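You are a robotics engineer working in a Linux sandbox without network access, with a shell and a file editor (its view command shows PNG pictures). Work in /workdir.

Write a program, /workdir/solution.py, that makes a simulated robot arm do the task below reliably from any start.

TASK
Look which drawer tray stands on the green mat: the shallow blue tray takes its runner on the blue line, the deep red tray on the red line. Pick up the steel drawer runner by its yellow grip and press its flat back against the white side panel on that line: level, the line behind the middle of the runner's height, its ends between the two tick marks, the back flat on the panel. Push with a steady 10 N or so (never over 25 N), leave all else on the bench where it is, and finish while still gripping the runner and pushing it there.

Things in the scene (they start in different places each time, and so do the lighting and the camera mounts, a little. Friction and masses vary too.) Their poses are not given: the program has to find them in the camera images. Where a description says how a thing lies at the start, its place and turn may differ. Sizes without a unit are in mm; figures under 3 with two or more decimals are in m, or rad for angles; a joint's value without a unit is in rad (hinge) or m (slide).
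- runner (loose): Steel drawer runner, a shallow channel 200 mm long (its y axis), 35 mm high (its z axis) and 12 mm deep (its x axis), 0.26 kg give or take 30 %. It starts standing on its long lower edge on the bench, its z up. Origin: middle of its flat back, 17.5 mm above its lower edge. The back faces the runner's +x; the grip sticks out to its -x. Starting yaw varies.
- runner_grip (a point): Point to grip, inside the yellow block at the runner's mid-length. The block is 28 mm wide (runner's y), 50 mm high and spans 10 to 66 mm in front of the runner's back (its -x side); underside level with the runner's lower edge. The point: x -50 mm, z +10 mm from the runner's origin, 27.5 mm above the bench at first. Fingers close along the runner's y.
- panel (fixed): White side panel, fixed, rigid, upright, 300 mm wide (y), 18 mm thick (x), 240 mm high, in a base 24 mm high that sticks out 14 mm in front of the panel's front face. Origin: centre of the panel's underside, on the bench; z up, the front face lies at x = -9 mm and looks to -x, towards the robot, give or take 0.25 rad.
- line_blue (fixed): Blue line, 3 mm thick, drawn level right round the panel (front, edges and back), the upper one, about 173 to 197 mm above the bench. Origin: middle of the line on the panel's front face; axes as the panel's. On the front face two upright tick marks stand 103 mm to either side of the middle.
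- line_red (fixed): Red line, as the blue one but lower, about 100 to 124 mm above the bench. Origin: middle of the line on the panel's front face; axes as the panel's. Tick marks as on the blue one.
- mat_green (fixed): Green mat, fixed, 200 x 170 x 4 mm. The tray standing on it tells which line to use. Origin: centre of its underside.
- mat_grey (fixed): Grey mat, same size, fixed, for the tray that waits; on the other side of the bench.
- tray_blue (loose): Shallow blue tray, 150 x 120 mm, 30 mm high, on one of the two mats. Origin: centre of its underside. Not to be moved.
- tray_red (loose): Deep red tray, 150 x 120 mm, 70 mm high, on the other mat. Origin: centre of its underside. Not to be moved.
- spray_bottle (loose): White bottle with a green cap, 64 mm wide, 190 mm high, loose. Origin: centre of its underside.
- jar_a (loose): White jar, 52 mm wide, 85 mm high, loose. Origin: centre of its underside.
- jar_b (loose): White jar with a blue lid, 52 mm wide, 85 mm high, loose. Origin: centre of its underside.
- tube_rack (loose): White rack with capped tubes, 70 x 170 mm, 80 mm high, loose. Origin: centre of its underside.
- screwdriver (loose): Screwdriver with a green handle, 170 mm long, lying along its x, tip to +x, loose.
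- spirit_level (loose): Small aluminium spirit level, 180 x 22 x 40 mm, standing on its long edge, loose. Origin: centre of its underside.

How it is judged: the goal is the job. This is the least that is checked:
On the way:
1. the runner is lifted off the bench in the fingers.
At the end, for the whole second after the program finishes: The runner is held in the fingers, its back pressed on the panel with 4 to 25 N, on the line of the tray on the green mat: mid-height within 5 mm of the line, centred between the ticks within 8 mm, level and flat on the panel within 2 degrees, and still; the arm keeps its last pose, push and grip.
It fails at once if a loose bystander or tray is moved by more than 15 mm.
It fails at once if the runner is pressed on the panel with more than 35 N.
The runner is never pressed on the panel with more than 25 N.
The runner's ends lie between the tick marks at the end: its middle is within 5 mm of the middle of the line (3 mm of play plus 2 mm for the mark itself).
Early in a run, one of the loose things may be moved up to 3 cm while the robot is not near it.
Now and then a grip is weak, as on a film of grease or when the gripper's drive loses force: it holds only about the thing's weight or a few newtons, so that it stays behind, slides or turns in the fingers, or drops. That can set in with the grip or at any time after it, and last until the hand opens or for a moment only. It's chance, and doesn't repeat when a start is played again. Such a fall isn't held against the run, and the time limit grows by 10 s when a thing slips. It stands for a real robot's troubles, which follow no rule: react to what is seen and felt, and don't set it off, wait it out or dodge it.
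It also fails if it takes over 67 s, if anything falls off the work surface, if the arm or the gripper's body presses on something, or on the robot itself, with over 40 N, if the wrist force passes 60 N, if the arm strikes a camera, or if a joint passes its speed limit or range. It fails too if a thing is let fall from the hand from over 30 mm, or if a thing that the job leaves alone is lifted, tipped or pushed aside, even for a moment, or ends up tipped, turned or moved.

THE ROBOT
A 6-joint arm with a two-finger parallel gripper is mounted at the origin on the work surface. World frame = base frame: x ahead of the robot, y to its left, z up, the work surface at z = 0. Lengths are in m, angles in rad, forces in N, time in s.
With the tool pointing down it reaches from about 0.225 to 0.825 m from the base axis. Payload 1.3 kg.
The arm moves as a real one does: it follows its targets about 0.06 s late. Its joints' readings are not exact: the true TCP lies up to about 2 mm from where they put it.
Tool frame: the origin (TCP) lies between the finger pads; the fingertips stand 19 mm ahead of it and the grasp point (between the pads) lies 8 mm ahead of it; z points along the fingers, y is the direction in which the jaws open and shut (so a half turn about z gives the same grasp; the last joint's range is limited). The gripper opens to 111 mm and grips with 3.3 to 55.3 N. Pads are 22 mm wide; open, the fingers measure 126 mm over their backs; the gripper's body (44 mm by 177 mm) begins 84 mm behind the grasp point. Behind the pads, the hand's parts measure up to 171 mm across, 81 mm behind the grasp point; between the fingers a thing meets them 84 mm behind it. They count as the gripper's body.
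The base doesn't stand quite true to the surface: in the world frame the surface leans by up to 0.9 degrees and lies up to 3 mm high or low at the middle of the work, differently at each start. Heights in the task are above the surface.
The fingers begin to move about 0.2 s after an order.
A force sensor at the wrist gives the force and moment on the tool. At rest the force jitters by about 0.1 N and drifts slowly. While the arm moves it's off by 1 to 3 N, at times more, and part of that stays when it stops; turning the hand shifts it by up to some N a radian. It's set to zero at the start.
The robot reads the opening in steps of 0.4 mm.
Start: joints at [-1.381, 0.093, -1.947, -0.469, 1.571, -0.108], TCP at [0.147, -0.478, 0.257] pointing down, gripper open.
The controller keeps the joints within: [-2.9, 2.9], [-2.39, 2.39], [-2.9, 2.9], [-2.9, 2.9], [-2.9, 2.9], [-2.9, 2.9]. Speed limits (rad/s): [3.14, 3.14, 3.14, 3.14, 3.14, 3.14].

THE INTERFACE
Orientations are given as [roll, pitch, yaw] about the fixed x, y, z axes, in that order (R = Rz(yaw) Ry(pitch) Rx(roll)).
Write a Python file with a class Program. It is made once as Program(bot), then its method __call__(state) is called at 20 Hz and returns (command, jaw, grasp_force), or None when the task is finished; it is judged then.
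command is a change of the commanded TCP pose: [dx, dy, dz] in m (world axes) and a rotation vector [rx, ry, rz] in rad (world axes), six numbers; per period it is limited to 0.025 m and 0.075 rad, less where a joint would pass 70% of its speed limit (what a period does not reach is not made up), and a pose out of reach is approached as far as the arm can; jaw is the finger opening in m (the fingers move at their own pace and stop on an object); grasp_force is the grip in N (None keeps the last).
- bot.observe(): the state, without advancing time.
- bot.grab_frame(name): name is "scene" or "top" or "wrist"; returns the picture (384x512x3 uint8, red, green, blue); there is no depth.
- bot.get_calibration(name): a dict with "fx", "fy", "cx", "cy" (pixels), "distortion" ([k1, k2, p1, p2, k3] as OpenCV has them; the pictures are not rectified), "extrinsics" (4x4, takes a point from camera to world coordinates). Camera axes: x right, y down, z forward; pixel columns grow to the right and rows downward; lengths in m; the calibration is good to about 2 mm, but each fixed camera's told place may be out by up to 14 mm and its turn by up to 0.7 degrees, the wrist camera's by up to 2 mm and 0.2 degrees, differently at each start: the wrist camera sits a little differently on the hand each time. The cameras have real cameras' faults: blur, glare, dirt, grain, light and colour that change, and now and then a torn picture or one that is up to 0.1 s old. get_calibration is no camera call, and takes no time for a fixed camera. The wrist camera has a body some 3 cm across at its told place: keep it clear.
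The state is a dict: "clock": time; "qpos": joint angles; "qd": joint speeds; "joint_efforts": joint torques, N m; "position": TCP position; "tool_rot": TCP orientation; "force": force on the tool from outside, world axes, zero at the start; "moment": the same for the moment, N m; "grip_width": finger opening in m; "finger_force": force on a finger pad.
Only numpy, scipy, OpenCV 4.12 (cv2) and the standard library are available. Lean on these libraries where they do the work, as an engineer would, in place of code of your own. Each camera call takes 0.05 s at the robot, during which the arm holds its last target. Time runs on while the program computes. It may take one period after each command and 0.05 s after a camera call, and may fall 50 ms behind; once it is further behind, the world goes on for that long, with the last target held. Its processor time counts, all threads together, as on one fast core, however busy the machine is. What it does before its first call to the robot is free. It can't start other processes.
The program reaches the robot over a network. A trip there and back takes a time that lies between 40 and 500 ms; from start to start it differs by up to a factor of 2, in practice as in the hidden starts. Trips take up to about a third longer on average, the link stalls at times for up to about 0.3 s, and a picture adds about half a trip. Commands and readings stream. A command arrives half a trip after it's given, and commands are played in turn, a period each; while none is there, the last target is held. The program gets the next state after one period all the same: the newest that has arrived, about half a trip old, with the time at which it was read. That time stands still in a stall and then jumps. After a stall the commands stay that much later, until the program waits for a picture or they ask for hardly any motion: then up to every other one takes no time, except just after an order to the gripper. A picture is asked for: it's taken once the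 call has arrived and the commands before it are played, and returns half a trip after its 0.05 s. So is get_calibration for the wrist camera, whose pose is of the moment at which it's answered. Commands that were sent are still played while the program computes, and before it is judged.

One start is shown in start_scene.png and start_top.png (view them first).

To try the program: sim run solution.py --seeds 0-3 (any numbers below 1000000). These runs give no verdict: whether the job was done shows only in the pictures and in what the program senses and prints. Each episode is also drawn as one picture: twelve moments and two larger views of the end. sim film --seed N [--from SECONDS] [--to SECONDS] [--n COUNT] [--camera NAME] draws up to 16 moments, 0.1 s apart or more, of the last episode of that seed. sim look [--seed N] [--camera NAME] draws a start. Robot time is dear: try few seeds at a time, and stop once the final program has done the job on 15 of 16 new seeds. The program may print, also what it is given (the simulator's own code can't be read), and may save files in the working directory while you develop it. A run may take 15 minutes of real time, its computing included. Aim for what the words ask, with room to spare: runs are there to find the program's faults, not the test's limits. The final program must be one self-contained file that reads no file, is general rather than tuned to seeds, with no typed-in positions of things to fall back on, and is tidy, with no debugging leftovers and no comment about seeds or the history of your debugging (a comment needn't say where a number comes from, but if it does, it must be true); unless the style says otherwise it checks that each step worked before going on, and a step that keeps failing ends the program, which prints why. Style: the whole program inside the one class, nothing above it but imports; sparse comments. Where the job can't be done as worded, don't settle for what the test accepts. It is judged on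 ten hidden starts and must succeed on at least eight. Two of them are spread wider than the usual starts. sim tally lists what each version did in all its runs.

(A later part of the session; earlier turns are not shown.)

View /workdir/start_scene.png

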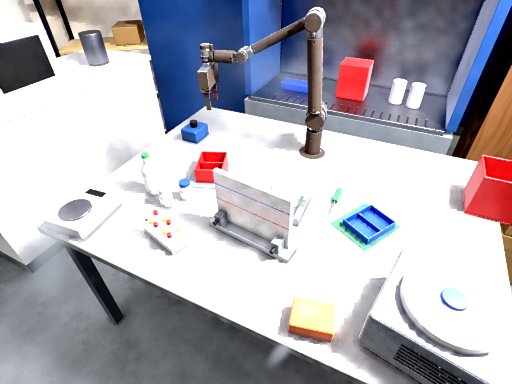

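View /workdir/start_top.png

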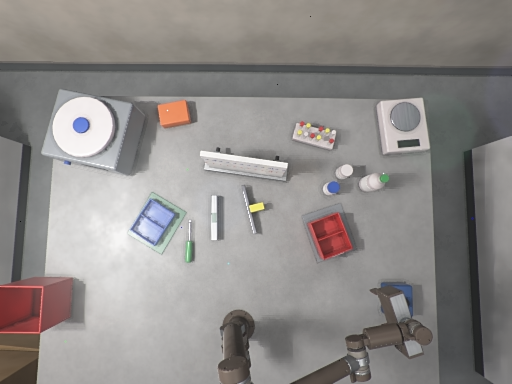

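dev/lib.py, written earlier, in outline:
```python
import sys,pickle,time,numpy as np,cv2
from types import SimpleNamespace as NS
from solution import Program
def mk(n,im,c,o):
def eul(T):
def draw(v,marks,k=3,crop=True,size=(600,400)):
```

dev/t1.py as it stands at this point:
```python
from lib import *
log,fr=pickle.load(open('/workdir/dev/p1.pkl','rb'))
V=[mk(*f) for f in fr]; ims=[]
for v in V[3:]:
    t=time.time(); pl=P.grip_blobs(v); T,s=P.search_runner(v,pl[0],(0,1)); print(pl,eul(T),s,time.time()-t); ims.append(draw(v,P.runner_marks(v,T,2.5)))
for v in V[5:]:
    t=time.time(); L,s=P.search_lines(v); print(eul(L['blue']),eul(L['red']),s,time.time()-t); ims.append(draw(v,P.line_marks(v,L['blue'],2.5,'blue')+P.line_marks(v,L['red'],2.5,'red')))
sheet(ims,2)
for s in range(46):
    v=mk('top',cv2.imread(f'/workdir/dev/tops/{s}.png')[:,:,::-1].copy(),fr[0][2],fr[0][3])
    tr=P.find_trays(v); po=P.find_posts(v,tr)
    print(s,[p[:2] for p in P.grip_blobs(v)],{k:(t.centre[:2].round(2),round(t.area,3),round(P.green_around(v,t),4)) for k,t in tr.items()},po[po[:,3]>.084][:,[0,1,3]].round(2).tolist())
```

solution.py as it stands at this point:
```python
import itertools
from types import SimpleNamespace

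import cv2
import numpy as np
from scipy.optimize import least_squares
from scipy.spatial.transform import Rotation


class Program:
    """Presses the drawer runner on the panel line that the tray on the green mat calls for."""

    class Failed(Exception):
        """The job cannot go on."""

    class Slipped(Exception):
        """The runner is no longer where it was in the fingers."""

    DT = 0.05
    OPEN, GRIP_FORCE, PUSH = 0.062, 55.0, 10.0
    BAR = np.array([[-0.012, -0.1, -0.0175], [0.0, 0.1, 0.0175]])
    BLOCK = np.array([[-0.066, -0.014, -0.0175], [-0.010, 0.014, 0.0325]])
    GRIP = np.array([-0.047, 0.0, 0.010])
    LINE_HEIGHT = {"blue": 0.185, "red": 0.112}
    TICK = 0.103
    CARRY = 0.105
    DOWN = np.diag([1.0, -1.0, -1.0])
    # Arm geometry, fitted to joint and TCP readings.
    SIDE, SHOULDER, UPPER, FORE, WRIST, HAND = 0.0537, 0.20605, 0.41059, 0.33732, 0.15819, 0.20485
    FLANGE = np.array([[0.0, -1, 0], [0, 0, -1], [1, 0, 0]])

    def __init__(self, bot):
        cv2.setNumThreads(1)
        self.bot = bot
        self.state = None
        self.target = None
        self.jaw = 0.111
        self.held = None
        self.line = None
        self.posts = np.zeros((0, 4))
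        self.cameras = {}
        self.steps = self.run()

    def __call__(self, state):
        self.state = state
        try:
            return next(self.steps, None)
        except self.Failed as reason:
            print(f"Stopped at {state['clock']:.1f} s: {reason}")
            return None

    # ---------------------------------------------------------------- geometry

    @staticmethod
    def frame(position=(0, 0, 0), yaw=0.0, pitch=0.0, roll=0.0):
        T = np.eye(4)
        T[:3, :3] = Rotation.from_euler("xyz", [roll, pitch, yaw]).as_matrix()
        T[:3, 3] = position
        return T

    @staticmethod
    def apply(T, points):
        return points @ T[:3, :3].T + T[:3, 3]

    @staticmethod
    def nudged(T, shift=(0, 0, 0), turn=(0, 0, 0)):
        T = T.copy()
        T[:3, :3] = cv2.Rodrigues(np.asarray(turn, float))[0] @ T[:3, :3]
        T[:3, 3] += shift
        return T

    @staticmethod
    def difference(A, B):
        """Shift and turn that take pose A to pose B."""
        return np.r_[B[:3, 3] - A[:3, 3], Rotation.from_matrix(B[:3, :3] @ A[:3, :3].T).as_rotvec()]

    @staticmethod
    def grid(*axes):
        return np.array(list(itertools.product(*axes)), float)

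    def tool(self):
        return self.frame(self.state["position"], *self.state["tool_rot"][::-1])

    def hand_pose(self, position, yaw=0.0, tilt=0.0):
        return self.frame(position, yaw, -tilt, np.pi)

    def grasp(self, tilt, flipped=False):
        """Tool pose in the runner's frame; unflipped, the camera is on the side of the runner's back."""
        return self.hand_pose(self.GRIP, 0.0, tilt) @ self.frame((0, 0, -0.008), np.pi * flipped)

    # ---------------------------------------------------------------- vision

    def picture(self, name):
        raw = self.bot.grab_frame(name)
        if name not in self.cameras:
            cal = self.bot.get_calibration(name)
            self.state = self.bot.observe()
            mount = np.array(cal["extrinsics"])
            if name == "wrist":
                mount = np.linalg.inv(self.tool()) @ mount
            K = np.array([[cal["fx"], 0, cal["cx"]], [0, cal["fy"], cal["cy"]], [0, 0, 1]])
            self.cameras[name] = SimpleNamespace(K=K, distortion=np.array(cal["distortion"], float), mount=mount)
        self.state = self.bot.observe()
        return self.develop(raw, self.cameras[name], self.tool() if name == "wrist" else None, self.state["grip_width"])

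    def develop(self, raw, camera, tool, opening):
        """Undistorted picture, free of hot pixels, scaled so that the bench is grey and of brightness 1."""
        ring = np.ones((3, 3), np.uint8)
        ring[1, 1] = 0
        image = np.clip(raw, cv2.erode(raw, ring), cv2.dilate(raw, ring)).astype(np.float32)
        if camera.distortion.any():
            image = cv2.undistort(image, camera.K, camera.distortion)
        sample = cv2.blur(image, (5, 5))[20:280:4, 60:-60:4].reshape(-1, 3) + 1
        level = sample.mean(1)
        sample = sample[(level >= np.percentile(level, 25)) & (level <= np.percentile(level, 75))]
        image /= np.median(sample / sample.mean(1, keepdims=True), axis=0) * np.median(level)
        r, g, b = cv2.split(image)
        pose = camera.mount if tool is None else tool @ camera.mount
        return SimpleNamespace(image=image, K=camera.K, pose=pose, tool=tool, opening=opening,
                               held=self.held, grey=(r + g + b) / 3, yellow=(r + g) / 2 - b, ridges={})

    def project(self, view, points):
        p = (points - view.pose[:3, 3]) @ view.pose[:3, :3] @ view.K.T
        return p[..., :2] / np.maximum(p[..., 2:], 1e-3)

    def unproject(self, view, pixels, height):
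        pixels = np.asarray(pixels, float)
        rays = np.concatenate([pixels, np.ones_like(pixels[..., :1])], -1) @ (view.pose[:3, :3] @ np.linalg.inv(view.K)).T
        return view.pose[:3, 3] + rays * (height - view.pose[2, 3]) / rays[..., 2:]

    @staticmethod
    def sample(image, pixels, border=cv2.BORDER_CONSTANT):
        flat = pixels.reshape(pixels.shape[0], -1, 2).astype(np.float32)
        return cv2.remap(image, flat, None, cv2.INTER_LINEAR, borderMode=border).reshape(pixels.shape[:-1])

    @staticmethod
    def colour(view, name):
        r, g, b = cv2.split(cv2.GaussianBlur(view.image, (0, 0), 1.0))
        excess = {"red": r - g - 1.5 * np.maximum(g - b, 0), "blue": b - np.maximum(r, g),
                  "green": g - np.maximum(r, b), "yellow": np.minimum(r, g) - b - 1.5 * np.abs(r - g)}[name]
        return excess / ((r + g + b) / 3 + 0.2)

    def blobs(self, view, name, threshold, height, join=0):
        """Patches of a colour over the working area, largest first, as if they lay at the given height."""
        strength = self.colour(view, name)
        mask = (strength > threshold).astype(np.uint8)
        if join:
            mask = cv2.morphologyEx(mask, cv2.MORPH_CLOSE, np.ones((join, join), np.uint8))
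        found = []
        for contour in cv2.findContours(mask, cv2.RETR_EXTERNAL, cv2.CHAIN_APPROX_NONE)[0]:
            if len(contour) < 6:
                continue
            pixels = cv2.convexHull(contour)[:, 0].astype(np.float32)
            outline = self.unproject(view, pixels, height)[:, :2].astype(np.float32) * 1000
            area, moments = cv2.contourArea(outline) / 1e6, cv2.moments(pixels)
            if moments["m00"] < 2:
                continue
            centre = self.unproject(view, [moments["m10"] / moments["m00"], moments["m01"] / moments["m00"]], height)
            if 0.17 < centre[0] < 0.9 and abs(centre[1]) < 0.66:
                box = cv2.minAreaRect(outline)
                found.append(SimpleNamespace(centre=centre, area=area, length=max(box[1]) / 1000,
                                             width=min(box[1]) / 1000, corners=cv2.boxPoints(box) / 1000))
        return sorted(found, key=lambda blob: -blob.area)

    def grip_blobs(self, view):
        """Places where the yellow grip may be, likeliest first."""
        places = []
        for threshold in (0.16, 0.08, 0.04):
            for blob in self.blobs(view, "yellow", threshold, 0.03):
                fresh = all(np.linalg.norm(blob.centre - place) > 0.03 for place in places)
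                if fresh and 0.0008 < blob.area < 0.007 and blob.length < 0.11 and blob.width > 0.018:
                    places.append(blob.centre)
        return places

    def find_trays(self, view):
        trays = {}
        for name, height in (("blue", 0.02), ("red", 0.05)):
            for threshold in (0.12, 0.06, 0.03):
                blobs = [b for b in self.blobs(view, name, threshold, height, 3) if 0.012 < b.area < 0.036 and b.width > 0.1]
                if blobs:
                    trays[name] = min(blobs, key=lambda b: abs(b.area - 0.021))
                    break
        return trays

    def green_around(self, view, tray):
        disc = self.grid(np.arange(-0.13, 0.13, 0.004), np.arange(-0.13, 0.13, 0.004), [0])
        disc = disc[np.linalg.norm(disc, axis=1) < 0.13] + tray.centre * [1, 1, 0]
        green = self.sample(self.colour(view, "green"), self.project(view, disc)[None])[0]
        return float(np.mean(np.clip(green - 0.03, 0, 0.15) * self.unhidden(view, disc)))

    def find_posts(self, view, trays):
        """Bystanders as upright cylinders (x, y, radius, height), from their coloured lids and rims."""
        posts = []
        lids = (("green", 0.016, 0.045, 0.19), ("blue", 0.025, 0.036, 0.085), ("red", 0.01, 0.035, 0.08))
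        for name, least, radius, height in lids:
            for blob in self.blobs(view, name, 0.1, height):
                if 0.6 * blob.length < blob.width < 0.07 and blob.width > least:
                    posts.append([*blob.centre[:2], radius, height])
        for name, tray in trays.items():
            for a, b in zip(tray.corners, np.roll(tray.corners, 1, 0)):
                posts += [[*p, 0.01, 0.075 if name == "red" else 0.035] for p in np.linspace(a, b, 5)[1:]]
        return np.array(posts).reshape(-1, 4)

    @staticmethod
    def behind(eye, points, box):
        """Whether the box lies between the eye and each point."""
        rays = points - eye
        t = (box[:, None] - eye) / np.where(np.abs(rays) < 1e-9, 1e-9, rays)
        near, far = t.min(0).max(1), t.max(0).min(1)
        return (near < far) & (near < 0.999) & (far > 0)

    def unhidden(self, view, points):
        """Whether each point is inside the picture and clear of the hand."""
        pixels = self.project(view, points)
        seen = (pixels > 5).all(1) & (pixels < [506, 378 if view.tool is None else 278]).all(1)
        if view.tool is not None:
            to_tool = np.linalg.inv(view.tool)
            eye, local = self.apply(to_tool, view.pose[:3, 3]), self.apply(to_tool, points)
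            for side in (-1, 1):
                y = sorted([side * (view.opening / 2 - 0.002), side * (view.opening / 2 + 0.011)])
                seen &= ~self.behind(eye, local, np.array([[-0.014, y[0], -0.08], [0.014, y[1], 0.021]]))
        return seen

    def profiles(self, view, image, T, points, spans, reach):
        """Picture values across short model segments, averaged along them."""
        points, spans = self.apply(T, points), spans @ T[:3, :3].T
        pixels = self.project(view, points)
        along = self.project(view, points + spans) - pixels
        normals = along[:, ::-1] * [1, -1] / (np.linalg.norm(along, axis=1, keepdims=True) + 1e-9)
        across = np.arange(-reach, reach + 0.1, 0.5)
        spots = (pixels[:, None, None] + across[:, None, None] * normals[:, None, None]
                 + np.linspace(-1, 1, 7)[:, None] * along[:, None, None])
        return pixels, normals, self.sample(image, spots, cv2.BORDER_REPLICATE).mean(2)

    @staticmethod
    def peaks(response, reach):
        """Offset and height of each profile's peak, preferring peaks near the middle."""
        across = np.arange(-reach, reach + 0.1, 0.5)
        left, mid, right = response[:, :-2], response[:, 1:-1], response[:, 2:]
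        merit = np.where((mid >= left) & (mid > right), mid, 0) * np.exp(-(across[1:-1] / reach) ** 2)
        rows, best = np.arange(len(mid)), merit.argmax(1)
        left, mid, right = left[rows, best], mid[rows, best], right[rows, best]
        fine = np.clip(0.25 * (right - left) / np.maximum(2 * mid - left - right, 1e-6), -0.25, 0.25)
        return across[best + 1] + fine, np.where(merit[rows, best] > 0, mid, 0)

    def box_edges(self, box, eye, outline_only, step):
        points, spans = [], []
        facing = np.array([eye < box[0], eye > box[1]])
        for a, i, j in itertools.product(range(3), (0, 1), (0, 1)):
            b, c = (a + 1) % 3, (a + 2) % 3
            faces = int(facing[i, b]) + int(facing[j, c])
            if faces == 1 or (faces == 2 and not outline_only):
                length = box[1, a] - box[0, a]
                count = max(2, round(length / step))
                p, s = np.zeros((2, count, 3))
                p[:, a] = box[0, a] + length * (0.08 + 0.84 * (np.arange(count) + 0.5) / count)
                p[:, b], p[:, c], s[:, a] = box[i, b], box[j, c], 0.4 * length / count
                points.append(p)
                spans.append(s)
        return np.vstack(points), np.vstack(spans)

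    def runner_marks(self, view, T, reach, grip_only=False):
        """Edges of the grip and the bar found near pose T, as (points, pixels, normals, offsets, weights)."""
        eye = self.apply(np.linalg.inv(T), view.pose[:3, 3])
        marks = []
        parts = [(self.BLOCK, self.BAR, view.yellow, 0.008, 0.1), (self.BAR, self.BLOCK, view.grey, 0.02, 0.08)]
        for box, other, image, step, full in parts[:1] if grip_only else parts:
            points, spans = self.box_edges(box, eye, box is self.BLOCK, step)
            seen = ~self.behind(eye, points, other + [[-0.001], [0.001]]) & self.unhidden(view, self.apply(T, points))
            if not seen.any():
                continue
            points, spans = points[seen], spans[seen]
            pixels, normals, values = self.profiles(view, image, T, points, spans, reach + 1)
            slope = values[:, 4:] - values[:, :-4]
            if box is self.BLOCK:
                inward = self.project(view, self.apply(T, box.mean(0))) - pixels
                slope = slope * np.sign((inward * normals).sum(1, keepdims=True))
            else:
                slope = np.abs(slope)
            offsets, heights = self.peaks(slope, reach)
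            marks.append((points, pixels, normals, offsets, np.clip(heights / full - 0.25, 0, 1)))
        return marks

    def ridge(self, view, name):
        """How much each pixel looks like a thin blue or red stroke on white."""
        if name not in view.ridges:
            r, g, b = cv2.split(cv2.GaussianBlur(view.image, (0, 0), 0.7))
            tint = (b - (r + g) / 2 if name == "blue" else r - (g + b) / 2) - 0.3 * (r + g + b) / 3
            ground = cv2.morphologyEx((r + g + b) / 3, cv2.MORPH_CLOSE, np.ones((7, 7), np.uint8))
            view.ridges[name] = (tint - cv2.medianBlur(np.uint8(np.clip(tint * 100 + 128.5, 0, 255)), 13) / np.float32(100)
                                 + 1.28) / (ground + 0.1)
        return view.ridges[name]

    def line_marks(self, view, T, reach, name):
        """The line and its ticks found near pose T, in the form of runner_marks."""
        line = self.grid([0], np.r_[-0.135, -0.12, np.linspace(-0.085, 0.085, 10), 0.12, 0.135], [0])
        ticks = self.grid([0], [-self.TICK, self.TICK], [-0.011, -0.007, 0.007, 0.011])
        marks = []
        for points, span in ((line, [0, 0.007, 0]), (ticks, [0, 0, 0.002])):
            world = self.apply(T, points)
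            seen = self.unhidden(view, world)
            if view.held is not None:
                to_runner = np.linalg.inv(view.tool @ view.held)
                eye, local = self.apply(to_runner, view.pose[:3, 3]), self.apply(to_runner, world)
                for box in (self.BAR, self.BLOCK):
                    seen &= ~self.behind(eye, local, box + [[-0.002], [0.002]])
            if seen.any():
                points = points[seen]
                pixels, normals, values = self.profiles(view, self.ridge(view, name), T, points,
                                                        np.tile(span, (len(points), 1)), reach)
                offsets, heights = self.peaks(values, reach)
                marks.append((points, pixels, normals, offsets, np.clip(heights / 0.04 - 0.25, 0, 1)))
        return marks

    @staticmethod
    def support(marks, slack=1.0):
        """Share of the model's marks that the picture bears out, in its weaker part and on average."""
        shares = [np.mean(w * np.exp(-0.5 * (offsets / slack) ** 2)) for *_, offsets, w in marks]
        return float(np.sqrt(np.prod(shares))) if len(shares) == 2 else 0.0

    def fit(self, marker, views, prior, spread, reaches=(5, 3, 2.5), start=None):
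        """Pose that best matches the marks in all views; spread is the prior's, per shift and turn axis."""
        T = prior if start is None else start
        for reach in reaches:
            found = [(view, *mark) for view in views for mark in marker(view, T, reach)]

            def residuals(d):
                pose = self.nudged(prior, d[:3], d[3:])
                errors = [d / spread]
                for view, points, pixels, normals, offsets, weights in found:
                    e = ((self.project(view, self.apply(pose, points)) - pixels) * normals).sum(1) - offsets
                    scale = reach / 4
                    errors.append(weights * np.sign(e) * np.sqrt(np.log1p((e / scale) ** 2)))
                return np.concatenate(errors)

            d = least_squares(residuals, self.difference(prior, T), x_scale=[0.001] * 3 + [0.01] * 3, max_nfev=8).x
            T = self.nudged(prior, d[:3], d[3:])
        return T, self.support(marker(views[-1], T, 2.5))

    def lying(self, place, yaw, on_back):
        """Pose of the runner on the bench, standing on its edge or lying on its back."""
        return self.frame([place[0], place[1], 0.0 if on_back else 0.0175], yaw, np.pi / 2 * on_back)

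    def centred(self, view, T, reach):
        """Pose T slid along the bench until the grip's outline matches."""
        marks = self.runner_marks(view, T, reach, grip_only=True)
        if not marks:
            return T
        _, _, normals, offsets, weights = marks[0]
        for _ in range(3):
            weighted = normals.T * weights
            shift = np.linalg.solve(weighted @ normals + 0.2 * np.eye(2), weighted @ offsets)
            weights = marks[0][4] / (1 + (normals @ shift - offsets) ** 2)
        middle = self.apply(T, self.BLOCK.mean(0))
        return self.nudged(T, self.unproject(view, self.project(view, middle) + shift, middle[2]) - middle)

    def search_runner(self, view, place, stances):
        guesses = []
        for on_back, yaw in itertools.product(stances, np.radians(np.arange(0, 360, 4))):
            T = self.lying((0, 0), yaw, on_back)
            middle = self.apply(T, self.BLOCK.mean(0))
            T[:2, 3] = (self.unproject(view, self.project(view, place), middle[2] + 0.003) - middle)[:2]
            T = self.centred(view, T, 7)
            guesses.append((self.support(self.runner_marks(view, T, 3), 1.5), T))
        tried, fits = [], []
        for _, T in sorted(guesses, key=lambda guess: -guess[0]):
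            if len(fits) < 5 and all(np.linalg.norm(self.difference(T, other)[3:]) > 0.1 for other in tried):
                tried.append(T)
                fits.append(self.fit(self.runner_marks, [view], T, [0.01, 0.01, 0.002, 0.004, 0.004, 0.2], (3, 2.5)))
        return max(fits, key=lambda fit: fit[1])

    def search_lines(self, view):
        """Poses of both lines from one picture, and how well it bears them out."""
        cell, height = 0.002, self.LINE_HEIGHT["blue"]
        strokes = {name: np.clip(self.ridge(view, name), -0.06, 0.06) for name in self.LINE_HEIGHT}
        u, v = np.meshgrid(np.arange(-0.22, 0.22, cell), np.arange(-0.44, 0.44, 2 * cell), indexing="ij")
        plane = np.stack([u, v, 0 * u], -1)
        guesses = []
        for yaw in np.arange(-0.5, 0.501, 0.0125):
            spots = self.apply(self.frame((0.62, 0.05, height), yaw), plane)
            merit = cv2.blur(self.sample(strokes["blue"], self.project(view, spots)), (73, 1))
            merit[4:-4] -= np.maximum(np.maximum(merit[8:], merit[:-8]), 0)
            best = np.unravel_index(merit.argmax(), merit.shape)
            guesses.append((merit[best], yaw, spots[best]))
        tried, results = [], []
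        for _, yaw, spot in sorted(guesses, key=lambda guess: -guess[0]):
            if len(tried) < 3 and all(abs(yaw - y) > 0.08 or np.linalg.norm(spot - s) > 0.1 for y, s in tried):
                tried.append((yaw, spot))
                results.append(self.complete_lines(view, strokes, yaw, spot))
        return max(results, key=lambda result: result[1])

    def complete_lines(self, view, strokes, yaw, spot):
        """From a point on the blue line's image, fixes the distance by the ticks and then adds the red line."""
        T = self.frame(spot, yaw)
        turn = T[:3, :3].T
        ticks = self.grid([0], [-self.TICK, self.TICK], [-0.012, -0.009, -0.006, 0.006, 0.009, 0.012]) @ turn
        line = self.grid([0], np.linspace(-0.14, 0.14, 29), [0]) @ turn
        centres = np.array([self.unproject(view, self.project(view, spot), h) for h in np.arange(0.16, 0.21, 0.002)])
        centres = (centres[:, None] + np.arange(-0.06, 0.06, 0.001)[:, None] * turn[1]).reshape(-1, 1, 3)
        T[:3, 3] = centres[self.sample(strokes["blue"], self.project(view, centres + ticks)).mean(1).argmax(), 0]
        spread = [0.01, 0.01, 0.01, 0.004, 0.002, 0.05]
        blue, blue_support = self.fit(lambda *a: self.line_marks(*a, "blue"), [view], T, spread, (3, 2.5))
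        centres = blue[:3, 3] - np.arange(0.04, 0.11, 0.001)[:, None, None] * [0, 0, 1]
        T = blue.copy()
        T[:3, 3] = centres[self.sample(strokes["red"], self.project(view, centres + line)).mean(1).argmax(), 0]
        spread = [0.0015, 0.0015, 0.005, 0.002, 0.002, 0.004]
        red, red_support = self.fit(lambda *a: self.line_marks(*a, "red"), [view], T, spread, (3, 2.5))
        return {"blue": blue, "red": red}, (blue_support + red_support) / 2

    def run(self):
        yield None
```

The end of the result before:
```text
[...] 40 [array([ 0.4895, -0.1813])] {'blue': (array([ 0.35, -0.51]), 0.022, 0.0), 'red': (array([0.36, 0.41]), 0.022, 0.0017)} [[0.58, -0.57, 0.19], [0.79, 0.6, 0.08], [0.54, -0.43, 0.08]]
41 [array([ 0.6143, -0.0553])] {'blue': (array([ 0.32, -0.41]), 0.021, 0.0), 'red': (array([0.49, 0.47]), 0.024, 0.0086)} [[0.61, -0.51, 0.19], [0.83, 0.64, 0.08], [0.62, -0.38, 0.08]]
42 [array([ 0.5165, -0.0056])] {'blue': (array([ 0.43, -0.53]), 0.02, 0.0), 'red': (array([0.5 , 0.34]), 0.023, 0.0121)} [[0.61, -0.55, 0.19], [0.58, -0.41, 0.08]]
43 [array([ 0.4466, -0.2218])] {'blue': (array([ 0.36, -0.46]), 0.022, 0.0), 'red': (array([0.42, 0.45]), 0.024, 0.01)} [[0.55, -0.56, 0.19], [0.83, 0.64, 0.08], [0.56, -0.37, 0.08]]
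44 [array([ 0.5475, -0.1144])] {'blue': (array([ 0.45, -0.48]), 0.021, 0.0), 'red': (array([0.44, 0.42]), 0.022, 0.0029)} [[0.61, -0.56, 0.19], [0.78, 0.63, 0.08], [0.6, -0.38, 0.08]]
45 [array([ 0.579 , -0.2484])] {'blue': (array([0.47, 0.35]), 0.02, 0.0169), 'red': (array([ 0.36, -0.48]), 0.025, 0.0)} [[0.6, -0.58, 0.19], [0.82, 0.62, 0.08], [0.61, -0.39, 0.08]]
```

```bash
cd /workdir; python3 - <<'E'
s=open('solution.py').read()
a=s.index('    def run(self):')
s=s[:a]+'''    def free_space(self, view, grip):
        """Distance from each pixel of the top picture to the nearest thing other than the runner, in m."""
        smooth = cv2.GaussianBlur(view.image, (0, 0), 1.2)
        detail = np.abs(smooth - cv2.GaussianBlur(view.image, (0, 0), 3.5)).max(2) / (smooth.mean(2) + 0.1)
        busy = np.uint8(detail > max(0.045, 4.5 * np.median(detail)))
        if grip is not None:
            runner = self.search_runner(view, grip, (False,))[0]
            for box in (self.BAR, self.BLOCK):
                corners = self.apply(runner, self.grid(*(box + [[-0.025], [0.025]]).T))
                cv2.fillConvexPoly(busy, cv2.convexHull(np.int32(self.project(view, corners))), 0)
        _, labels, stats, _ = cv2.connectedComponentsWithStats(busy)
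        busy &= stats[labels, cv2.CC_STAT_AREA] >= 25
        return cv2.distanceTransform(1 - busy, cv2.DIST_L2, 5) * np.float32(view.pose[2, 3] / view.K[0, 0])

    # ---------------------------------------------------------------- planning

    def joints(self, poses):
        """Joint angles for a stack of tool poses (NaN out of reach), and points along the wrist and forearm."""
        wrist = poses[:, :3, 3] - self.HAND * poses[:, :3, 2]
        with np.errstate(invalid="ignore"):
            radius = np.sqrt(wrist[:, 0] ** 2 + wrist[:, 1] ** 2 - self.SIDE ** 2)
            q1 = np.arctan2(wrist[:, 1], wrist[:, 0]) - np.arctan2(self.SIDE, np.nan_to_num(radius))
            base = Rotation.from_euler("z", q1[:, None])
            lean, q5, q6 = (base.inv() * Rotation.from_matrix(poses[:, :3, :3] @ self.FLANGE.T)).as_euler("YZY").T
            r, z = radius - self.WRIST * np.sin(lean), wrist[:, 2] - self.WRIST * np.cos(lean) - self.SHOULDER
            bend = np.arccos((r * r + z * z - self.UPPER ** 2 - self.FORE ** 2) / (2 * self.UPPER * self.FORE))
        q2 = np.arctan2(r, z) - np.arctan2(self.FORE * np.sin(bend), self.UPPER + self.FORE * np.cos(bend))
        knuckle = base.apply(np.c_[r, np.full_like(r, self.SIDE), z + self.SHOULDER])
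        elbow = base.apply(np.c_[self.UPPER * np.sin(q2), 0 * r, self.UPPER * np.cos(q2) + self.SHOULDER])
        arm = np.concatenate([np.linspace(wrist, knuckle, 4, axis=1), np.linspace(knuckle, elbow, 7, axis=1)[:, 1:4]], 1)
        return np.c_[q1, q2, -bend, lean - q2 - bend, q5, -q6], arm

    def path(self, start, goal, fractions):
        """Poses along a straight line, the hand turning the way that the last joint's range allows."""
        ends = np.array([start, goal])
        angles = Rotation.from_matrix(ends[:, :3, :3] @ self.DOWN).as_euler("xyz")
        q = self.joints(ends)[0]
        angles[:, 2] += 2 * np.pi * np.round((q[:, 0] - q[:, 5] - angles[:, 2]) / (2 * np.pi))
        mix = np.c_[1 - fractions, fractions]
        poses = np.tile(np.eye(4), (len(mix), 1, 1))
        poses[:, :3, :3] = Rotation.from_euler("xyz", mix @ angles).as_matrix() @ self.DOWN
        poses[:, :3, 3] = mix @ ends[:, :3, 3]
        return poses

    def clearance(self, poses, held=None):
        """Gap between robot and obstacles for each pose; -1 where the joints cannot do it."""
        poses = np.array(poses)
        q, arm = self.joints(poses)
        parts = [(self.grid([-0.008, 0.008], [-0.036, 0.036], [0.014, -0.015, -0.045]), 0.005),
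                 (self.grid([-0.022, 0.022], np.linspace(-0.088, 0.088, 7), [-0.074, -0.11, -0.145]), 0.0),
                 (self.cameras["wrist"].mount[None, :3, 3], 0.022), (np.array([[0, 0, -0.165]]), 0.038)]
        if held is not None:
            parts.append((self.apply(held, self.grid([-0.012, 0], np.linspace(-0.1, 0.1, 7), [-0.0175, 0.0175])), 0.0))
        local = np.vstack([points for points, _ in parts])
        radii = np.concatenate([np.full(len(points), r) for points, r in parts] + [np.full(arm.shape[1], 0.042)])
        points = np.concatenate([local @ poses[:, :3, :3].transpose(0, 2, 1) + poses[:, None, :3, 3], arm], 1)
        gaps = [np.where(radii > 0.04, points[..., 2] - 0.02, 1.0)]
        if self.line is not None:
            panel = self.apply(np.linalg.inv(self.line), points)
            panel[..., 2] = points[..., 2]
            for low, high in (([0, -0.15, -1], [0.04, 0.15, 0.243]), ([-0.014, -0.17, -1], [0.07, 0.17, 0.027])):
                outside = np.maximum(low - panel, panel - high)
                gaps.append(np.linalg.norm(np.maximum(outside, 0), axis=2) + np.minimum(outside.max(2), 0))
        for x, y, radius, height in self.posts:
            # Heights are known well, so a small gap above a bystander counts as a safe one.
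            gaps.append(np.maximum(np.hypot(points[..., 0] - x, points[..., 1] - y) - radius,
                                   3 * (points[..., 2] - radii - height) + radii))
        able = (np.abs(q) < [2.8, 2.3, 2.8, 2.8, 2.8, 2.82]).all(1) & (np.abs(q[:, 4] - np.pi / 2) < 1.1)
        return np.where(able, (np.min(gaps, axis=0) - radii).min(1), -1.0)

    def route(self, goal):
        """Waypoints to the goal: straight if that is clear, otherwise by way of drawing back or rising."""
        start = self.target
        wanted = min(0.03, self.clearance([start, goal], self.held).min() - 0.003)
        back = np.array([-1.0, 0, 0]) if self.line is None else -self.line[:3, 0]
        middle = self.path(start, goal, np.array([0.5]))[0]
        options = [[]]
        for reach, rise in ((0.06, 0), (0.12, 0), (0.06, 0.08), (0.18, 0.05), (0, 0.12), (0.05, 0.2)):
            shift = back * reach + [0, 0, rise]
            options += [[self.nudged(T, shift)] for T in (middle, start, goal)]
        options.append([self.nudged(T, [0, 0, max(0.33 - T[2, 3], 0)]) for T in (start, goal)])
        best = (-1.0, None)
        for vias in options:
            stops = [start, *vias, goal]
            poses = np.vstack([self.path(a, b, np.linspace(0, 1, 25)) for a, b in zip(stops, stops[1:])])
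            gap = self.clearance(poses, self.held).min()
            if gap > best[0] and np.abs(np.diff(self.joints(poses)[0], axis=0)).max() < 1:
                best = (gap, stops[1:])
            if best[0] >= wanted:
                break
        if best[1] is None or best[0] < min(wanted, 0.008):
            raise self.Failed("no clear way to the next pose")
        return best[1]

    def column_gap(self, pose):
        """Clearance while going straight down to a grip."""
        return self.clearance([self.nudged(pose, [0, 0, h]) for h in (0, 0.03, 0.06, self.CARRY)]).min()

    def pressing_grasp(self, runner):
        """A grasp that is clear here and keeps the camera off the panel later, or None."""
        for tilt in np.radians((25, 21) if runner[2, 2] > 0.7 else (50, 56)):
            if self.column_gap(runner @ self.grasp(tilt)) > 0.015:
                return self.grasp(tilt)
        return None

    def turning_grasp(self, runner):
        """The clearest grasp from above, good only for moving the runner to a better place."""
        upright = 0 if runner[2, 2] > 0.7 else 90
        options = [self.grasp(np.radians(upright + lean), flipped) for lean in (0, -12, 12, -22) for flipped in (0, 1)]
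        gaps = [min(self.column_gap(runner @ grasp), 0.025) for grasp in options]
        if max(gaps) < 0.004:
            raise self.Failed("the runner lies where the hand cannot get at it")
        return options[int(np.argmax(gaps))]

    def resting_place(self, on_back, may_tip):
        """A free place for the runner, turned so that a pressing grasp can follow."""
        top, free = self.bench
        now = self.target @ self.held
        footprint = np.vstack([self.grid([-0.012, 0.035 * may_tip], np.linspace(-0.1, 0.1, 9), [0]),
                               self.grid([-0.04, -0.075], [-0.04, 0, 0.04], [0])])
        options = []
        for x, y, turn in self.grid(np.arange(0.34, 0.57, 0.025), np.arange(-0.3, 0.31, 0.025), np.arange(-2, 2.1, 0.5)):
            if may_tip and abs(turn) > 1.1:
                continue
            c, s = np.cos(turn), np.sin(turn)
            options.append([x, y, turn, *(footprint @ [[c, s, 0], [-s, c, 0], [0, 0, 1]] + [x, y, 0]).ravel()])
        options = np.array(options)
        room = self.sample(free, self.project(top, options[:, 3:].reshape(len(options), -1, 3))).min(1)
        heading = np.arctan2(now[0, 1], -now[1, 1]) + np.pi
        merit = (np.minimum(room, 0.075) - 0.03 * np.linalg.norm(options[:, :2] - now[:2, 3], axis=1)
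                 - 0.002 * np.abs(options[:, 2]) + 0.002 * np.cos(options[:, 2] - heading))
        for index in np.argsort(-merit)[:300]:
            place = self.lying(options[index, :2], options[index, 2], on_back)
            hand = place @ np.linalg.inv(self.held)
            if (room[index] > 0.015 and self.clearance([hand, self.nudged(hand, [0, 0, self.CARRY])], self.held).min() > 0.03
                    and self.column_gap(place @ self.grasp(np.radians(50 if on_back else 25))) > 0.03):
                return place
        raise self.Failed("no free place to put the runner down")

    # ---------------------------------------------------------------- motion

    def command(self, pose):
        step, self.target = self.difference(self.target, pose), pose
        return step, self.jaw, self.GRIP_FORCE

    def pause(self, seconds):
        for _ in range(round(seconds / self.DT)):
            yield self.command(self.target)

    def move(self, goal, speed=0.35):
        start = self.target
        q = self.joints(self.path(start, goal, np.linspace(0, 1, 21)))[0]
        probe = self.path(start, goal, np.array([0, 0.05]))
        rate = self.difference(*probe) * 20
        seconds = max(np.linalg.norm(rate[:3]) / speed, np.linalg.norm(rate[3:]) / 1.25,
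                      np.abs(np.diff(q, axis=0)).max() * 20 / 1.7)
        if not np.isfinite(seconds):
            raise self.Failed("a pose is out of reach")
        pace = np.convolve(np.ones(int(seconds / self.DT) + 1), np.hanning(10)[1:-1])
        for pose in self.path(start, goal, np.cumsum(pace) / pace.sum()):
            yield self.command(pose)

    def travel(self, goal):
        for stop in self.route(goal):
            yield from self.move(stop, 0.4 if self.held is None else 0.28)

    def look(self, touching=False):
        """Wrist picture with the arm at rest. In free space, the kept target is also trued up."""
        yield from self.pause(0.4)
        view = self.picture("wrist")
        if not touching:
            if np.linalg.norm(self.difference(self.target, view.tool)[:3]) > 0.03:
                raise self.Failed("the arm did not reach its pose")
            self.target = view.tool
        return view

    def set_jaw(self, opening, done):
        self.jaw = opening
        for _ in range(60):
            yield self.command(self.target)
            if done(self.state):
                return True
        return False

    # ---------------------------------------------------------------- task

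    def survey(self):
        """Finds the line to use, the bystanders and the rough place of the grip."""
        for _ in range(4):
            top = self.picture("top")
            trays, grips = self.find_trays(top), self.grip_blobs(top)
            if len(trays) == 2 and grips:
                break
        scene = self.picture("scene")
        self.picture("wrist")
        self.target = self.tool()
        self.posts = self.find_posts(top, trays)
        self.bench = top, self.free_space(top, grips[0] if grips else None)
        views = [top, scene]
        for y, z, yaw in ((0.03, 0.30, 0.0), (0.12, 0.29, -0.15), (-0.08, 0.29, 0.15), (0.1, 0.33, 0.4)):
            yield from self.move(self.hand_pose((0.39, y, z), yaw, 0.75))
            view = yield from self.look()
            views.append(view)
            lines, support = self.search_lines(view)
            if support > 0.6:
                break
        else:
            raise self.Failed("the panel's lines were not found")
        green = {name: sum(self.green_around(v, tray) for v in views) for name, tray in trays.items()}
        ranked = sorted(green.values())
        if len(ranked) < 2 or ranked[1] < 2 * ranked[0] + 0.001:
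            raise self.Failed("cannot tell which tray stands on the green mat")
        self.line_name = max(green, key=green.get)
        self.line, self.line_views = lines[self.line_name], [view]
        print(f"The {self.line_name} tray stands on the green mat.")
        grips = grips + self.grip_blobs(view)
        if not grips:
            raise self.Failed("the yellow grip was not found")
        return grips

    def find_runner(self, hints, stances):
        """Pose of the runner, from a look straight down at each likely place in turn."""
        for hint, offset in [(hint, offset) for hint in hints[:3] for offset in ([-0.02, 0], [-0.08, -0.07])]:
            x, y = hint[:2] + offset
            yield from self.travel(self.hand_pose((max(x, 0.3), y, 0.29), np.arctan2(y, x), 0.15))
            view = yield from self.look()
            for place in sorted(self.grip_blobs(view), key=lambda p: np.linalg.norm(p[:2] - hint[:2]))[:2]:
                runner, support = self.search_runner(view, place, stances)
                if support > 0.55:
                    return runner, [view]
        raise self.Failed("the runner was not found standing or lying on the bench")

    def pick(self, runner, grasp):
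        """Grips and lifts the runner; False if it is not where it was thought to be."""
        self.jaw = self.OPEN
        yield from self.travel(self.nudged(runner @ grasp, [0, 0, 0.085]))
        view = yield from self.look()
        seen = self.centred(view, self.centred(view, runner, 14), 6)
        seen, support = self.fit(self.runner_marks, [view], seen, [0.01, 0.01, 0.003, 0.003, 0.003, 0.05], (4, 3, 2.5))
        self.note("hover", view, seen, support)
        if support < 0.45:
            return False
        yield from self.move(self.nudged(seen @ grasp, [0, 0, 0.04]), 0.15) if False else ()
        yield from self.move(seen @ grasp, 0.12)
        yield from self.pause(0.1)
        gripped = yield from self.set_jaw(0.0, lambda s: s["finger_force"] > 0.7 * self.GRIP_FORCE)
        view = yield from self.look(touching=True)
        self.held = np.linalg.inv(grasp)
        self.held, support = self.in_hand(view, 0.004)
        self.note("gripped", view, view.tool @ self.held, support)
        yield from self.move(self.nudged(self.target, [0, 0, self.CARRY]), 0.15)
        yield from self.check_grip()
        return True

    def in_hand(self, view, pitch_spread):
        """Pose of the runner in the tool's frame; the pads fix its long axis."""
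        local = SimpleNamespace(**{**vars(view), "tool": np.eye(4), "pose": self.cameras["wrist"].mount})
        return self.fit(self.runner_marks, [local], self.held, [0.004, 0.004, 0.004, 0.002, pitch_spread, 0.002], (6, 3, 2.5))

    def check_grip(self, touching=False):
        view = yield from self.look(touching)
        held, support = self.in_hand(view, 0.03)
        self.note("check", view, view.tool @ held, support, self.difference(self.held, held))
        return view

    def put_down(self):
        place = self.resting_place((self.target @ self.held)[2, 2] < 0.7, False)
        hand = place @ np.linalg.inv(self.held)
        yield from self.travel(self.nudged(hand, [0, 0, self.CARRY]))
        yield from self.move(self.nudged(hand, [0, 0, 0.012]), 0.15)
        yield from self.pause(0.5)
        zero = self.state["force"]
        while self.state["force"][2] - zero[2] < 4 and self.target[2, 3] > hand[2, 3] - 0.012:
            yield self.command(self.nudged(self.target, [0, 0, -0.0003]))
        yield from self.pause(0.5)
        place = self.tool() @ self.held
        yield from self.set_jaw(self.OPEN, lambda s: s["grip_width"] > self.OPEN - 0.005)
        self.held = None
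        yield from self.move(self.nudged(self.target, [0, 0, 0.085]), 0.2)
        return place

    def before_line(self, gap, rise=0.0):
        """Tool pose that holds the runner this far in front of its place on the panel."""
        return self.line @ self.frame((-gap, 0, rise)) @ np.linalg.inv(self.held)

    def aim(self):
        for gap, rise in ((0.085, 0.015), (0.025, 0.0)):
            yield from self.travel(self.before_line(gap, rise))
            view = yield from self.check_grip()
            self.line_views.append(view)
            self.line, support = self.fit(lambda *a: self.line_marks(*a, self.line_name), self.line_views, self.line,
                                          [0.01, 0.01, 0.01, 0.01, 0.001, 0.02], (8, 4, 2.5))
            self.note("line", view, self.line, support)

    def run(self):
        hints = yield from self.survey()
        runner, _ = yield from self.find_runner(hints, (False,))
        grasp = self.pressing_grasp(runner)
        if grasp is None:
            yield from self.pick(runner, self.turning_grasp(runner))
            runner = yield from self.put_down()
            grasp = self.pressing_grasp(runner)
        ok = yield from self.pick(runner, grasp)
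        if ok:
            yield from self.aim()
            yield from self.press()
'''
s=s.replace('''        yield from self.move(self.nudged(seen @ grasp, [0, 0, 0.04]), 0.15) if False else ()\n''','')
open('solution.py','w').write(s)
E
cat > dev/wrap.py <<'E'

import pickle, time, os
Base = Program
def eul(T):
    import warnings; warnings.simplefilter('ignore')
    return np.r_[T[:3,3]*1000,Rotation.from_matrix(T[:3,:3]).as_euler('xyz',degrees=True)].round(2)
class Program(Base):
    def __init__(s, bot):
        np.set_printoptions(precision=2,suppress=True,linewidth=160)
        s.log=[]; s.frames=[]; s.notes=[]
        super().__init__(bot)
    def develop(s, raw, camera, tool, opening):
        s.frames.append((raw,dict(vars(camera)),tool,opening,s.held,s.state['clock']))
        v=super().develop(raw,camera,tool,opening); v.idx=len(s.frames)-1; return v
    def note(s,name,view,T,support,*more):
        s.notes.append((name,view.idx,T,support))
        print(f"{s.state['clock']:.1f}",name,view.idx,eul(T),round(support,2),*[np.r_[m[:3]*1000,np.degrees(m[3:])] for m in more])
    def __call__(s, st):
        try: r=super().__call__(st)
        except Exception:
            import traceback; print(traceback.format_exc()); r=None
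        s.log.append((st,s.target,s.jaw))
        if r is None:
            n=len(os.listdir('/workdir/dev/logs')); print('log',n)
            pickle.dump((s.log,s.frames,s.notes,s.line,s.held,getattr(s,'line_name',None)),open(f'/workdir/dev/logs/{n}.pkl','wb'))
        return r
E
cat > dev/press_probe.py <<'E'
    def press(s):
        yield from s.move(s.before_line(0.006),0.05)
        yield from s.pause(0.8)
        f0=s.state['force']; m0=s.state['moment']; n=s.line[:3,0]
        def show(t):
            o=s.tool()@s.held; Rl=s.line[:3,:3].T
            print(f"{s.state['clock']:.2f}",t,'cmd',eul(np.linalg.inv(s.line)@s.target@s.held),'meas',eul(np.linalg.inv(s.line)@o),'F',Rl@(s.state['force']-f0),'M',100*Rl@(s.state['moment']-m0))
        for i in range(150):
            if -(s.state['force']-f0)@n>2.5: break
            yield s.command(s.nudged(s.target,n*0.00012))
        show('touch'); yield from s.pause(0.6); show('')
        for i in range(8):
            if -(s.state['force']-f0)@n>8: break
            yield s.command(s.nudged(s.target,n*0.0003)); yield from s.pause(0.6); show('step')
        yield from s.pause(1); show('wait')
        for ax,a in [(1,.5),(1,.5),(1,-1),(1,-.5),(1,-.5),(1,1),(2,.2),(2,-.2),(2,-.2),(2,.2)]:
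            for k in range(4):
                yield s.command(s.nudged(s.target@s.held,turn=s.line[:3,ax]*np.radians(a)/4)@np.linalg.inv(s.held))
            yield from s.pause(0.6); show((ax,a))
        yield from s.check_grip(True)
E
mkdir -p dev/logs
cat > dev/t2.py <<'E'
from lib import *
log,fr=pickle.load(open('/workdir/dev/p1.pkl','rb'))
Ts=[]
for s in log: P.state=s; Ts.append(P.tool())
q,arm=P.joints(np.array(Ts)); print(np.abs(q-np.array([s['qpos'] for s in log])).max())
v=mk(*fr[5]); P.cameras['wrist']=NS(mount=np.linalg.inv(v.tool)@v.pose)
line=P.search_lines(v)[0]['red']
ims=[]
for s in range(46):
    top=mk('top',cv2.imread(f'/workdir/dev/tops/{s}.png')[:,:,::-1].copy(),fr[0][2],fr[0][3])
    tr=P.find_trays(top); P.posts=P.find_posts(top,tr); g=P.grip_blobs(top)[0]
    P.bench=top,P.free_space(top,g); r,sup=P.search_runner(top,g,(0,)); P.line=P.frame((0.66,0.08,.11))
    pg=P.pressing_grasp(r); 
    try:
        gr=P.turning_grasp(r) if pg is None else pg; P.held=np.linalg.inv(gr); P.target=P.nudged(r@gr,[0,0,.105]); t=time.time()
        pl=P.resting_place(False,pg is not None); t1=time.time()-t
        rt=P.route(P.nudged(pl@gr,[0,0,.105]) if pg is None else P.before_line(.085,.015))
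        print(s,eul(r),round(sup,2),pg is not None,eul(pl),round(t1,2),len(rt),round(time.time()-t,2))
    except P.Failed as e: print(s,eul(r),e); pl=r
    im=top.raw[:,:,::-1].copy(); im[P.bench[1]==0]=(0,0,255)
    for T,c in ((r,(255,0,0)),(pl,(0,255,0))):
        for b in (P.BAR,P.BLOCK): cv2.polylines(im,[cv2.convexHull(np.int32(P.project(top,P.apply(T,P.grid(*b.T)))))],True,c)
    ims.append(im[130:300,140:370])
sheet(ims,7)
E
cd dev; python3 t2.py
```

View /workdir/dev/m.png

```text
1.6653345369377348e-15
0 [ 551.83 -193.55   16.88    0.02    0.06  161.11] 0.88 False [ 540.  -175.    17.5    0.     0.     0. ] 0.03 1 0.04
1 [ 427.09 -187.57   17.1     0.02    0.07   33.96] 0.92 True [ 415.  -175.    17.5    0.     0.     0. ] 0.02 1 0.02
2 [548.85 -60.6   16.87  -0.03  -0.06  50.72] 0.91 True [ 515.   -150.     17.5     0.      0.     28.65] 0.02 1 0.02
3 [522.23 -55.54  17.03   0.04  -0.01 -72.13] 0.91 True [ 440.   -275.     17.5     0.      0.    -28.65] 0.02 1 0.02
4 [593.83 -20.45  16.83   0.04  -0.09 -34.85] 0.8 True [ 515.  -100.    17.5    0.     0.     0. ] 0.02 1 0.03
5 [ 527.35 -135.65   17.12   -0.04    0.04   76.93] 0.88 True [ 340.   -200.     17.5     0.      0.     28.65] 0.02 1 0.02
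6 [494.97  -1.12  17.09   0.02  -0.07  52.12] 0.88 True [490.  -75.   17.5   0.    0.    0. ] 0.02 1 0.02
7 [ 517.94 -257.93   16.9    -0.03   -0.09  -27.43] 0.85 True [ 340.  -150.    17.5    0.     0.    57.3] 0.02 1 0.03
8 [ 486.88 -213.49   16.52   -0.03   -0.1   -32.5 ] 0.87 True [ 465.   -175.     17.5     0.      0.    -28.65] 0.02 1 0.02
9 [531.34 -57.91  17.38   0.    -0.04  59.78] 0.94 True [540.  -75.   17.5   0.    0.    0. ] 0.02 1 0.02
10 [578.95 -15.26  16.92   0.01  -0.08  30.69] 0.83 True [515.  -50.   17.5   0.    0.    0. ] 0.02 1 0.02
11 [ 549.08 -206.61   17.12    0.01   -0.06 -118.04] 0.88 True [ 540.  -225.    17.5    0.     0.   -57.3] 0.02 2 0.04
12 [ 435.21 -187.65   16.71    0.05   -0.01 -173.61] 0.92 True [ 440.  -175.    17.5    0.     0.   -57.3] 0.02 1 0.02
13 [578.44 -24.97  16.53  -0.04  -0.1   44.07] 0.87 True [ 515.  -100.    17.5    0.     0.     0. ] 0.02 1 0.02
14 [535.01 -58.94  16.83  -0.05  -0.06  81.86] 0.91 True [ 490.  -100.    17.5    0.     0.    57.3] 0.02 2 0.03
15 [ 612.77 -112.32   16.96    0.05   -0.04  -89.25] the runner lies where the hand cannot get at it
16 [ 446.94  -59.83   17.06   -0.      0.05 -162.28] 0.91 True [440.  -75.   17.5   0.    0.    0. ] 0.02 1 0.02
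17 [439.42 -20.08  17.44   0.01  -0.08 102.15] 0.93 True [ 515.   -250.     17.5     0.      0.     28.65] 0.02 1 0.02
18 [541.67 -13.18  17.13   0.05  -0.05  65.29] 0.88 True [ 490.  -100.    17.5    0.     0.    57.3] 0.02 1 0.02
19 [471.44 -42.24  17.07   0.03   0.02 -86.14] 0.91 True [ 540.  -100.    17.5    0.     0.     0. ] 0.02 1 0.02
20 [ 501.46 -222.55   16.7    -0.05    0.06   73.99] 0.85 True [ 340.   -200.     17.5     0.      0.     28.65] 0.02 1 0.03
21 [ 437.69 -121.33   17.03   -0.      0.05   62.17] 0.94 True [565.   275.    17.5    0.     0.   -28.65] 0.02 1 0.02
22 [ 479.88 -163.66   17.22    0.04   -0.03 -116.17] 0.97 True [ 340.  -275.    17.5    0.     0.    57.3] 0.02 1 0.02
23 [ 475.85 -105.43   16.78   -0.03    0.06  102.81] 0.91 True [ 465.  -125.    17.5    0.     0.    57.3] 0.02 1 0.02
24 [ 573.83 -267.54   16.55    0.04   -0.06 -109.23] 0.82 True [ 415.  -150.    17.5    0.     0.   -57.3] 0.02 2 0.04
25 [530.68 -28.91  16.76  -0.04   0.06 164.18] 0.89 False [490.   -25.    17.5    0.     0.   114.59] 0.03 1 0.04
26 [ 597.25 -147.37   16.94   -0.06    0.03   68.38] 0.88 True [ 565.   -150.     17.5     0.      0.     28.65] 0.02 1 0.02
27 [ 551.71   -7.87   16.78   -0.02    0.07 -166.22] 0.88 False [ 415.  -125.    17.5    0.     0.     0. ] 0.03 1 0.04
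28 [491.25 -72.49  17.05  -0.03  -0.04  64.68] 0.94 True [ 465.   -100.     17.5     0.      0.     28.65] 0.02 1 0.02
29 [ 489.95 -177.23   17.21    0.02    0.06  146.3 ] 0.9 False [ 490.  -175.    17.5    0.     0.     0. ] 0.03 1 0.04
30 [ 453.78  -88.75   17.07    0.      0.04 -139.36] 0.97 True [ 415.  -125.    17.5    0.     0.    57.3] 0.02 1 0.02
31 [467.93 -93.34  16.93  -0.01  -0.    48.49] 0.95 True [ 415.  -125.    17.5    0.     0.    57.3] 0.02 1 0.02
32 [525.46  13.62  16.83  -0.05   0.03 139.1 ] 0.9 False [ 440.   -100.     17.5     0.      0.     28.65] 0.03 1 0.04
33 [ 469.87 -249.53   17.05   -0.06   -0.07    0.54] 0.91 True [ 490.  -175.    17.5    0.     0.     0. ] 0.02 1 0.02
34 [ 504.56 -246.2    16.54    0.05   -0.09 -119.99] 0.83 True [340.  -50.   17.5   0.    0.   57.3] 0.02 2 0.03
35 [ 580.01 -192.95   17.1     0.02    0.05  133.03] 0.88 False [ 540.  -125.    17.5    0.     0.    57.3] 0.03 1 0.03
36 [542.49  34.25  16.96  -0.05  -0.05  98.53] 0.91 False [490.    25.    17.5    0.     0.    85.94] 0.03 1 0.04
37 [ 523.79 -201.5    17.49   -0.01    0.01 -112.59] 0.87 True [ 340.   -250.     17.5     0.      0.     28.65] 0.02 2 0.03
38 [ 638.64 -145.37   16.43   -0.05   -0.09   29.27] 0.84 True [ 390.   -100.     17.5     0.      0.     28.65] 0.02 1 0.03
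39 [ 482.31 -165.29   16.76   -0.04    0.07  109.56] 0.84 True [ 465.  -150.    17.5    0.     0.     0. ] 0.02 1 0.02
40 [ 491.87 -217.62   16.73    0.03   -0.08  -87.13] 0.83 True [ 390.  -125.    17.5    0.     0.   -57.3] 0.02 1 0.02
41 [579.87 -37.33  16.98  -0.06   0.06 152.3 ] the runner lies where the hand cannot get at it
42 [541.79 -36.59  17.35   0.04  -0.06 -49.82] 0.9 True [ 440.   -225.     17.5     0.      0.    -28.65] 0.02 1 0.02
43 [ 472.9  -249.3    16.82   -0.01   -0.06  -46.4 ] 0.88 True [ 415.   -150.     17.5     0.      0.    -28.65] 0.02 1 0.02
44 [ 527.4  -146.35   16.8     0.05   -0.   -123.46] 0.89 True [ 340.   -225.     17.5     0.      0.     28.65] 0.02 2 0.03
45 [ 571.13 -210.05   17.62    0.04    0.05  102.49] 0.88 True [ 565.  -175.    17.5    0.     0.     0. ] 0.02 2 0.03
```

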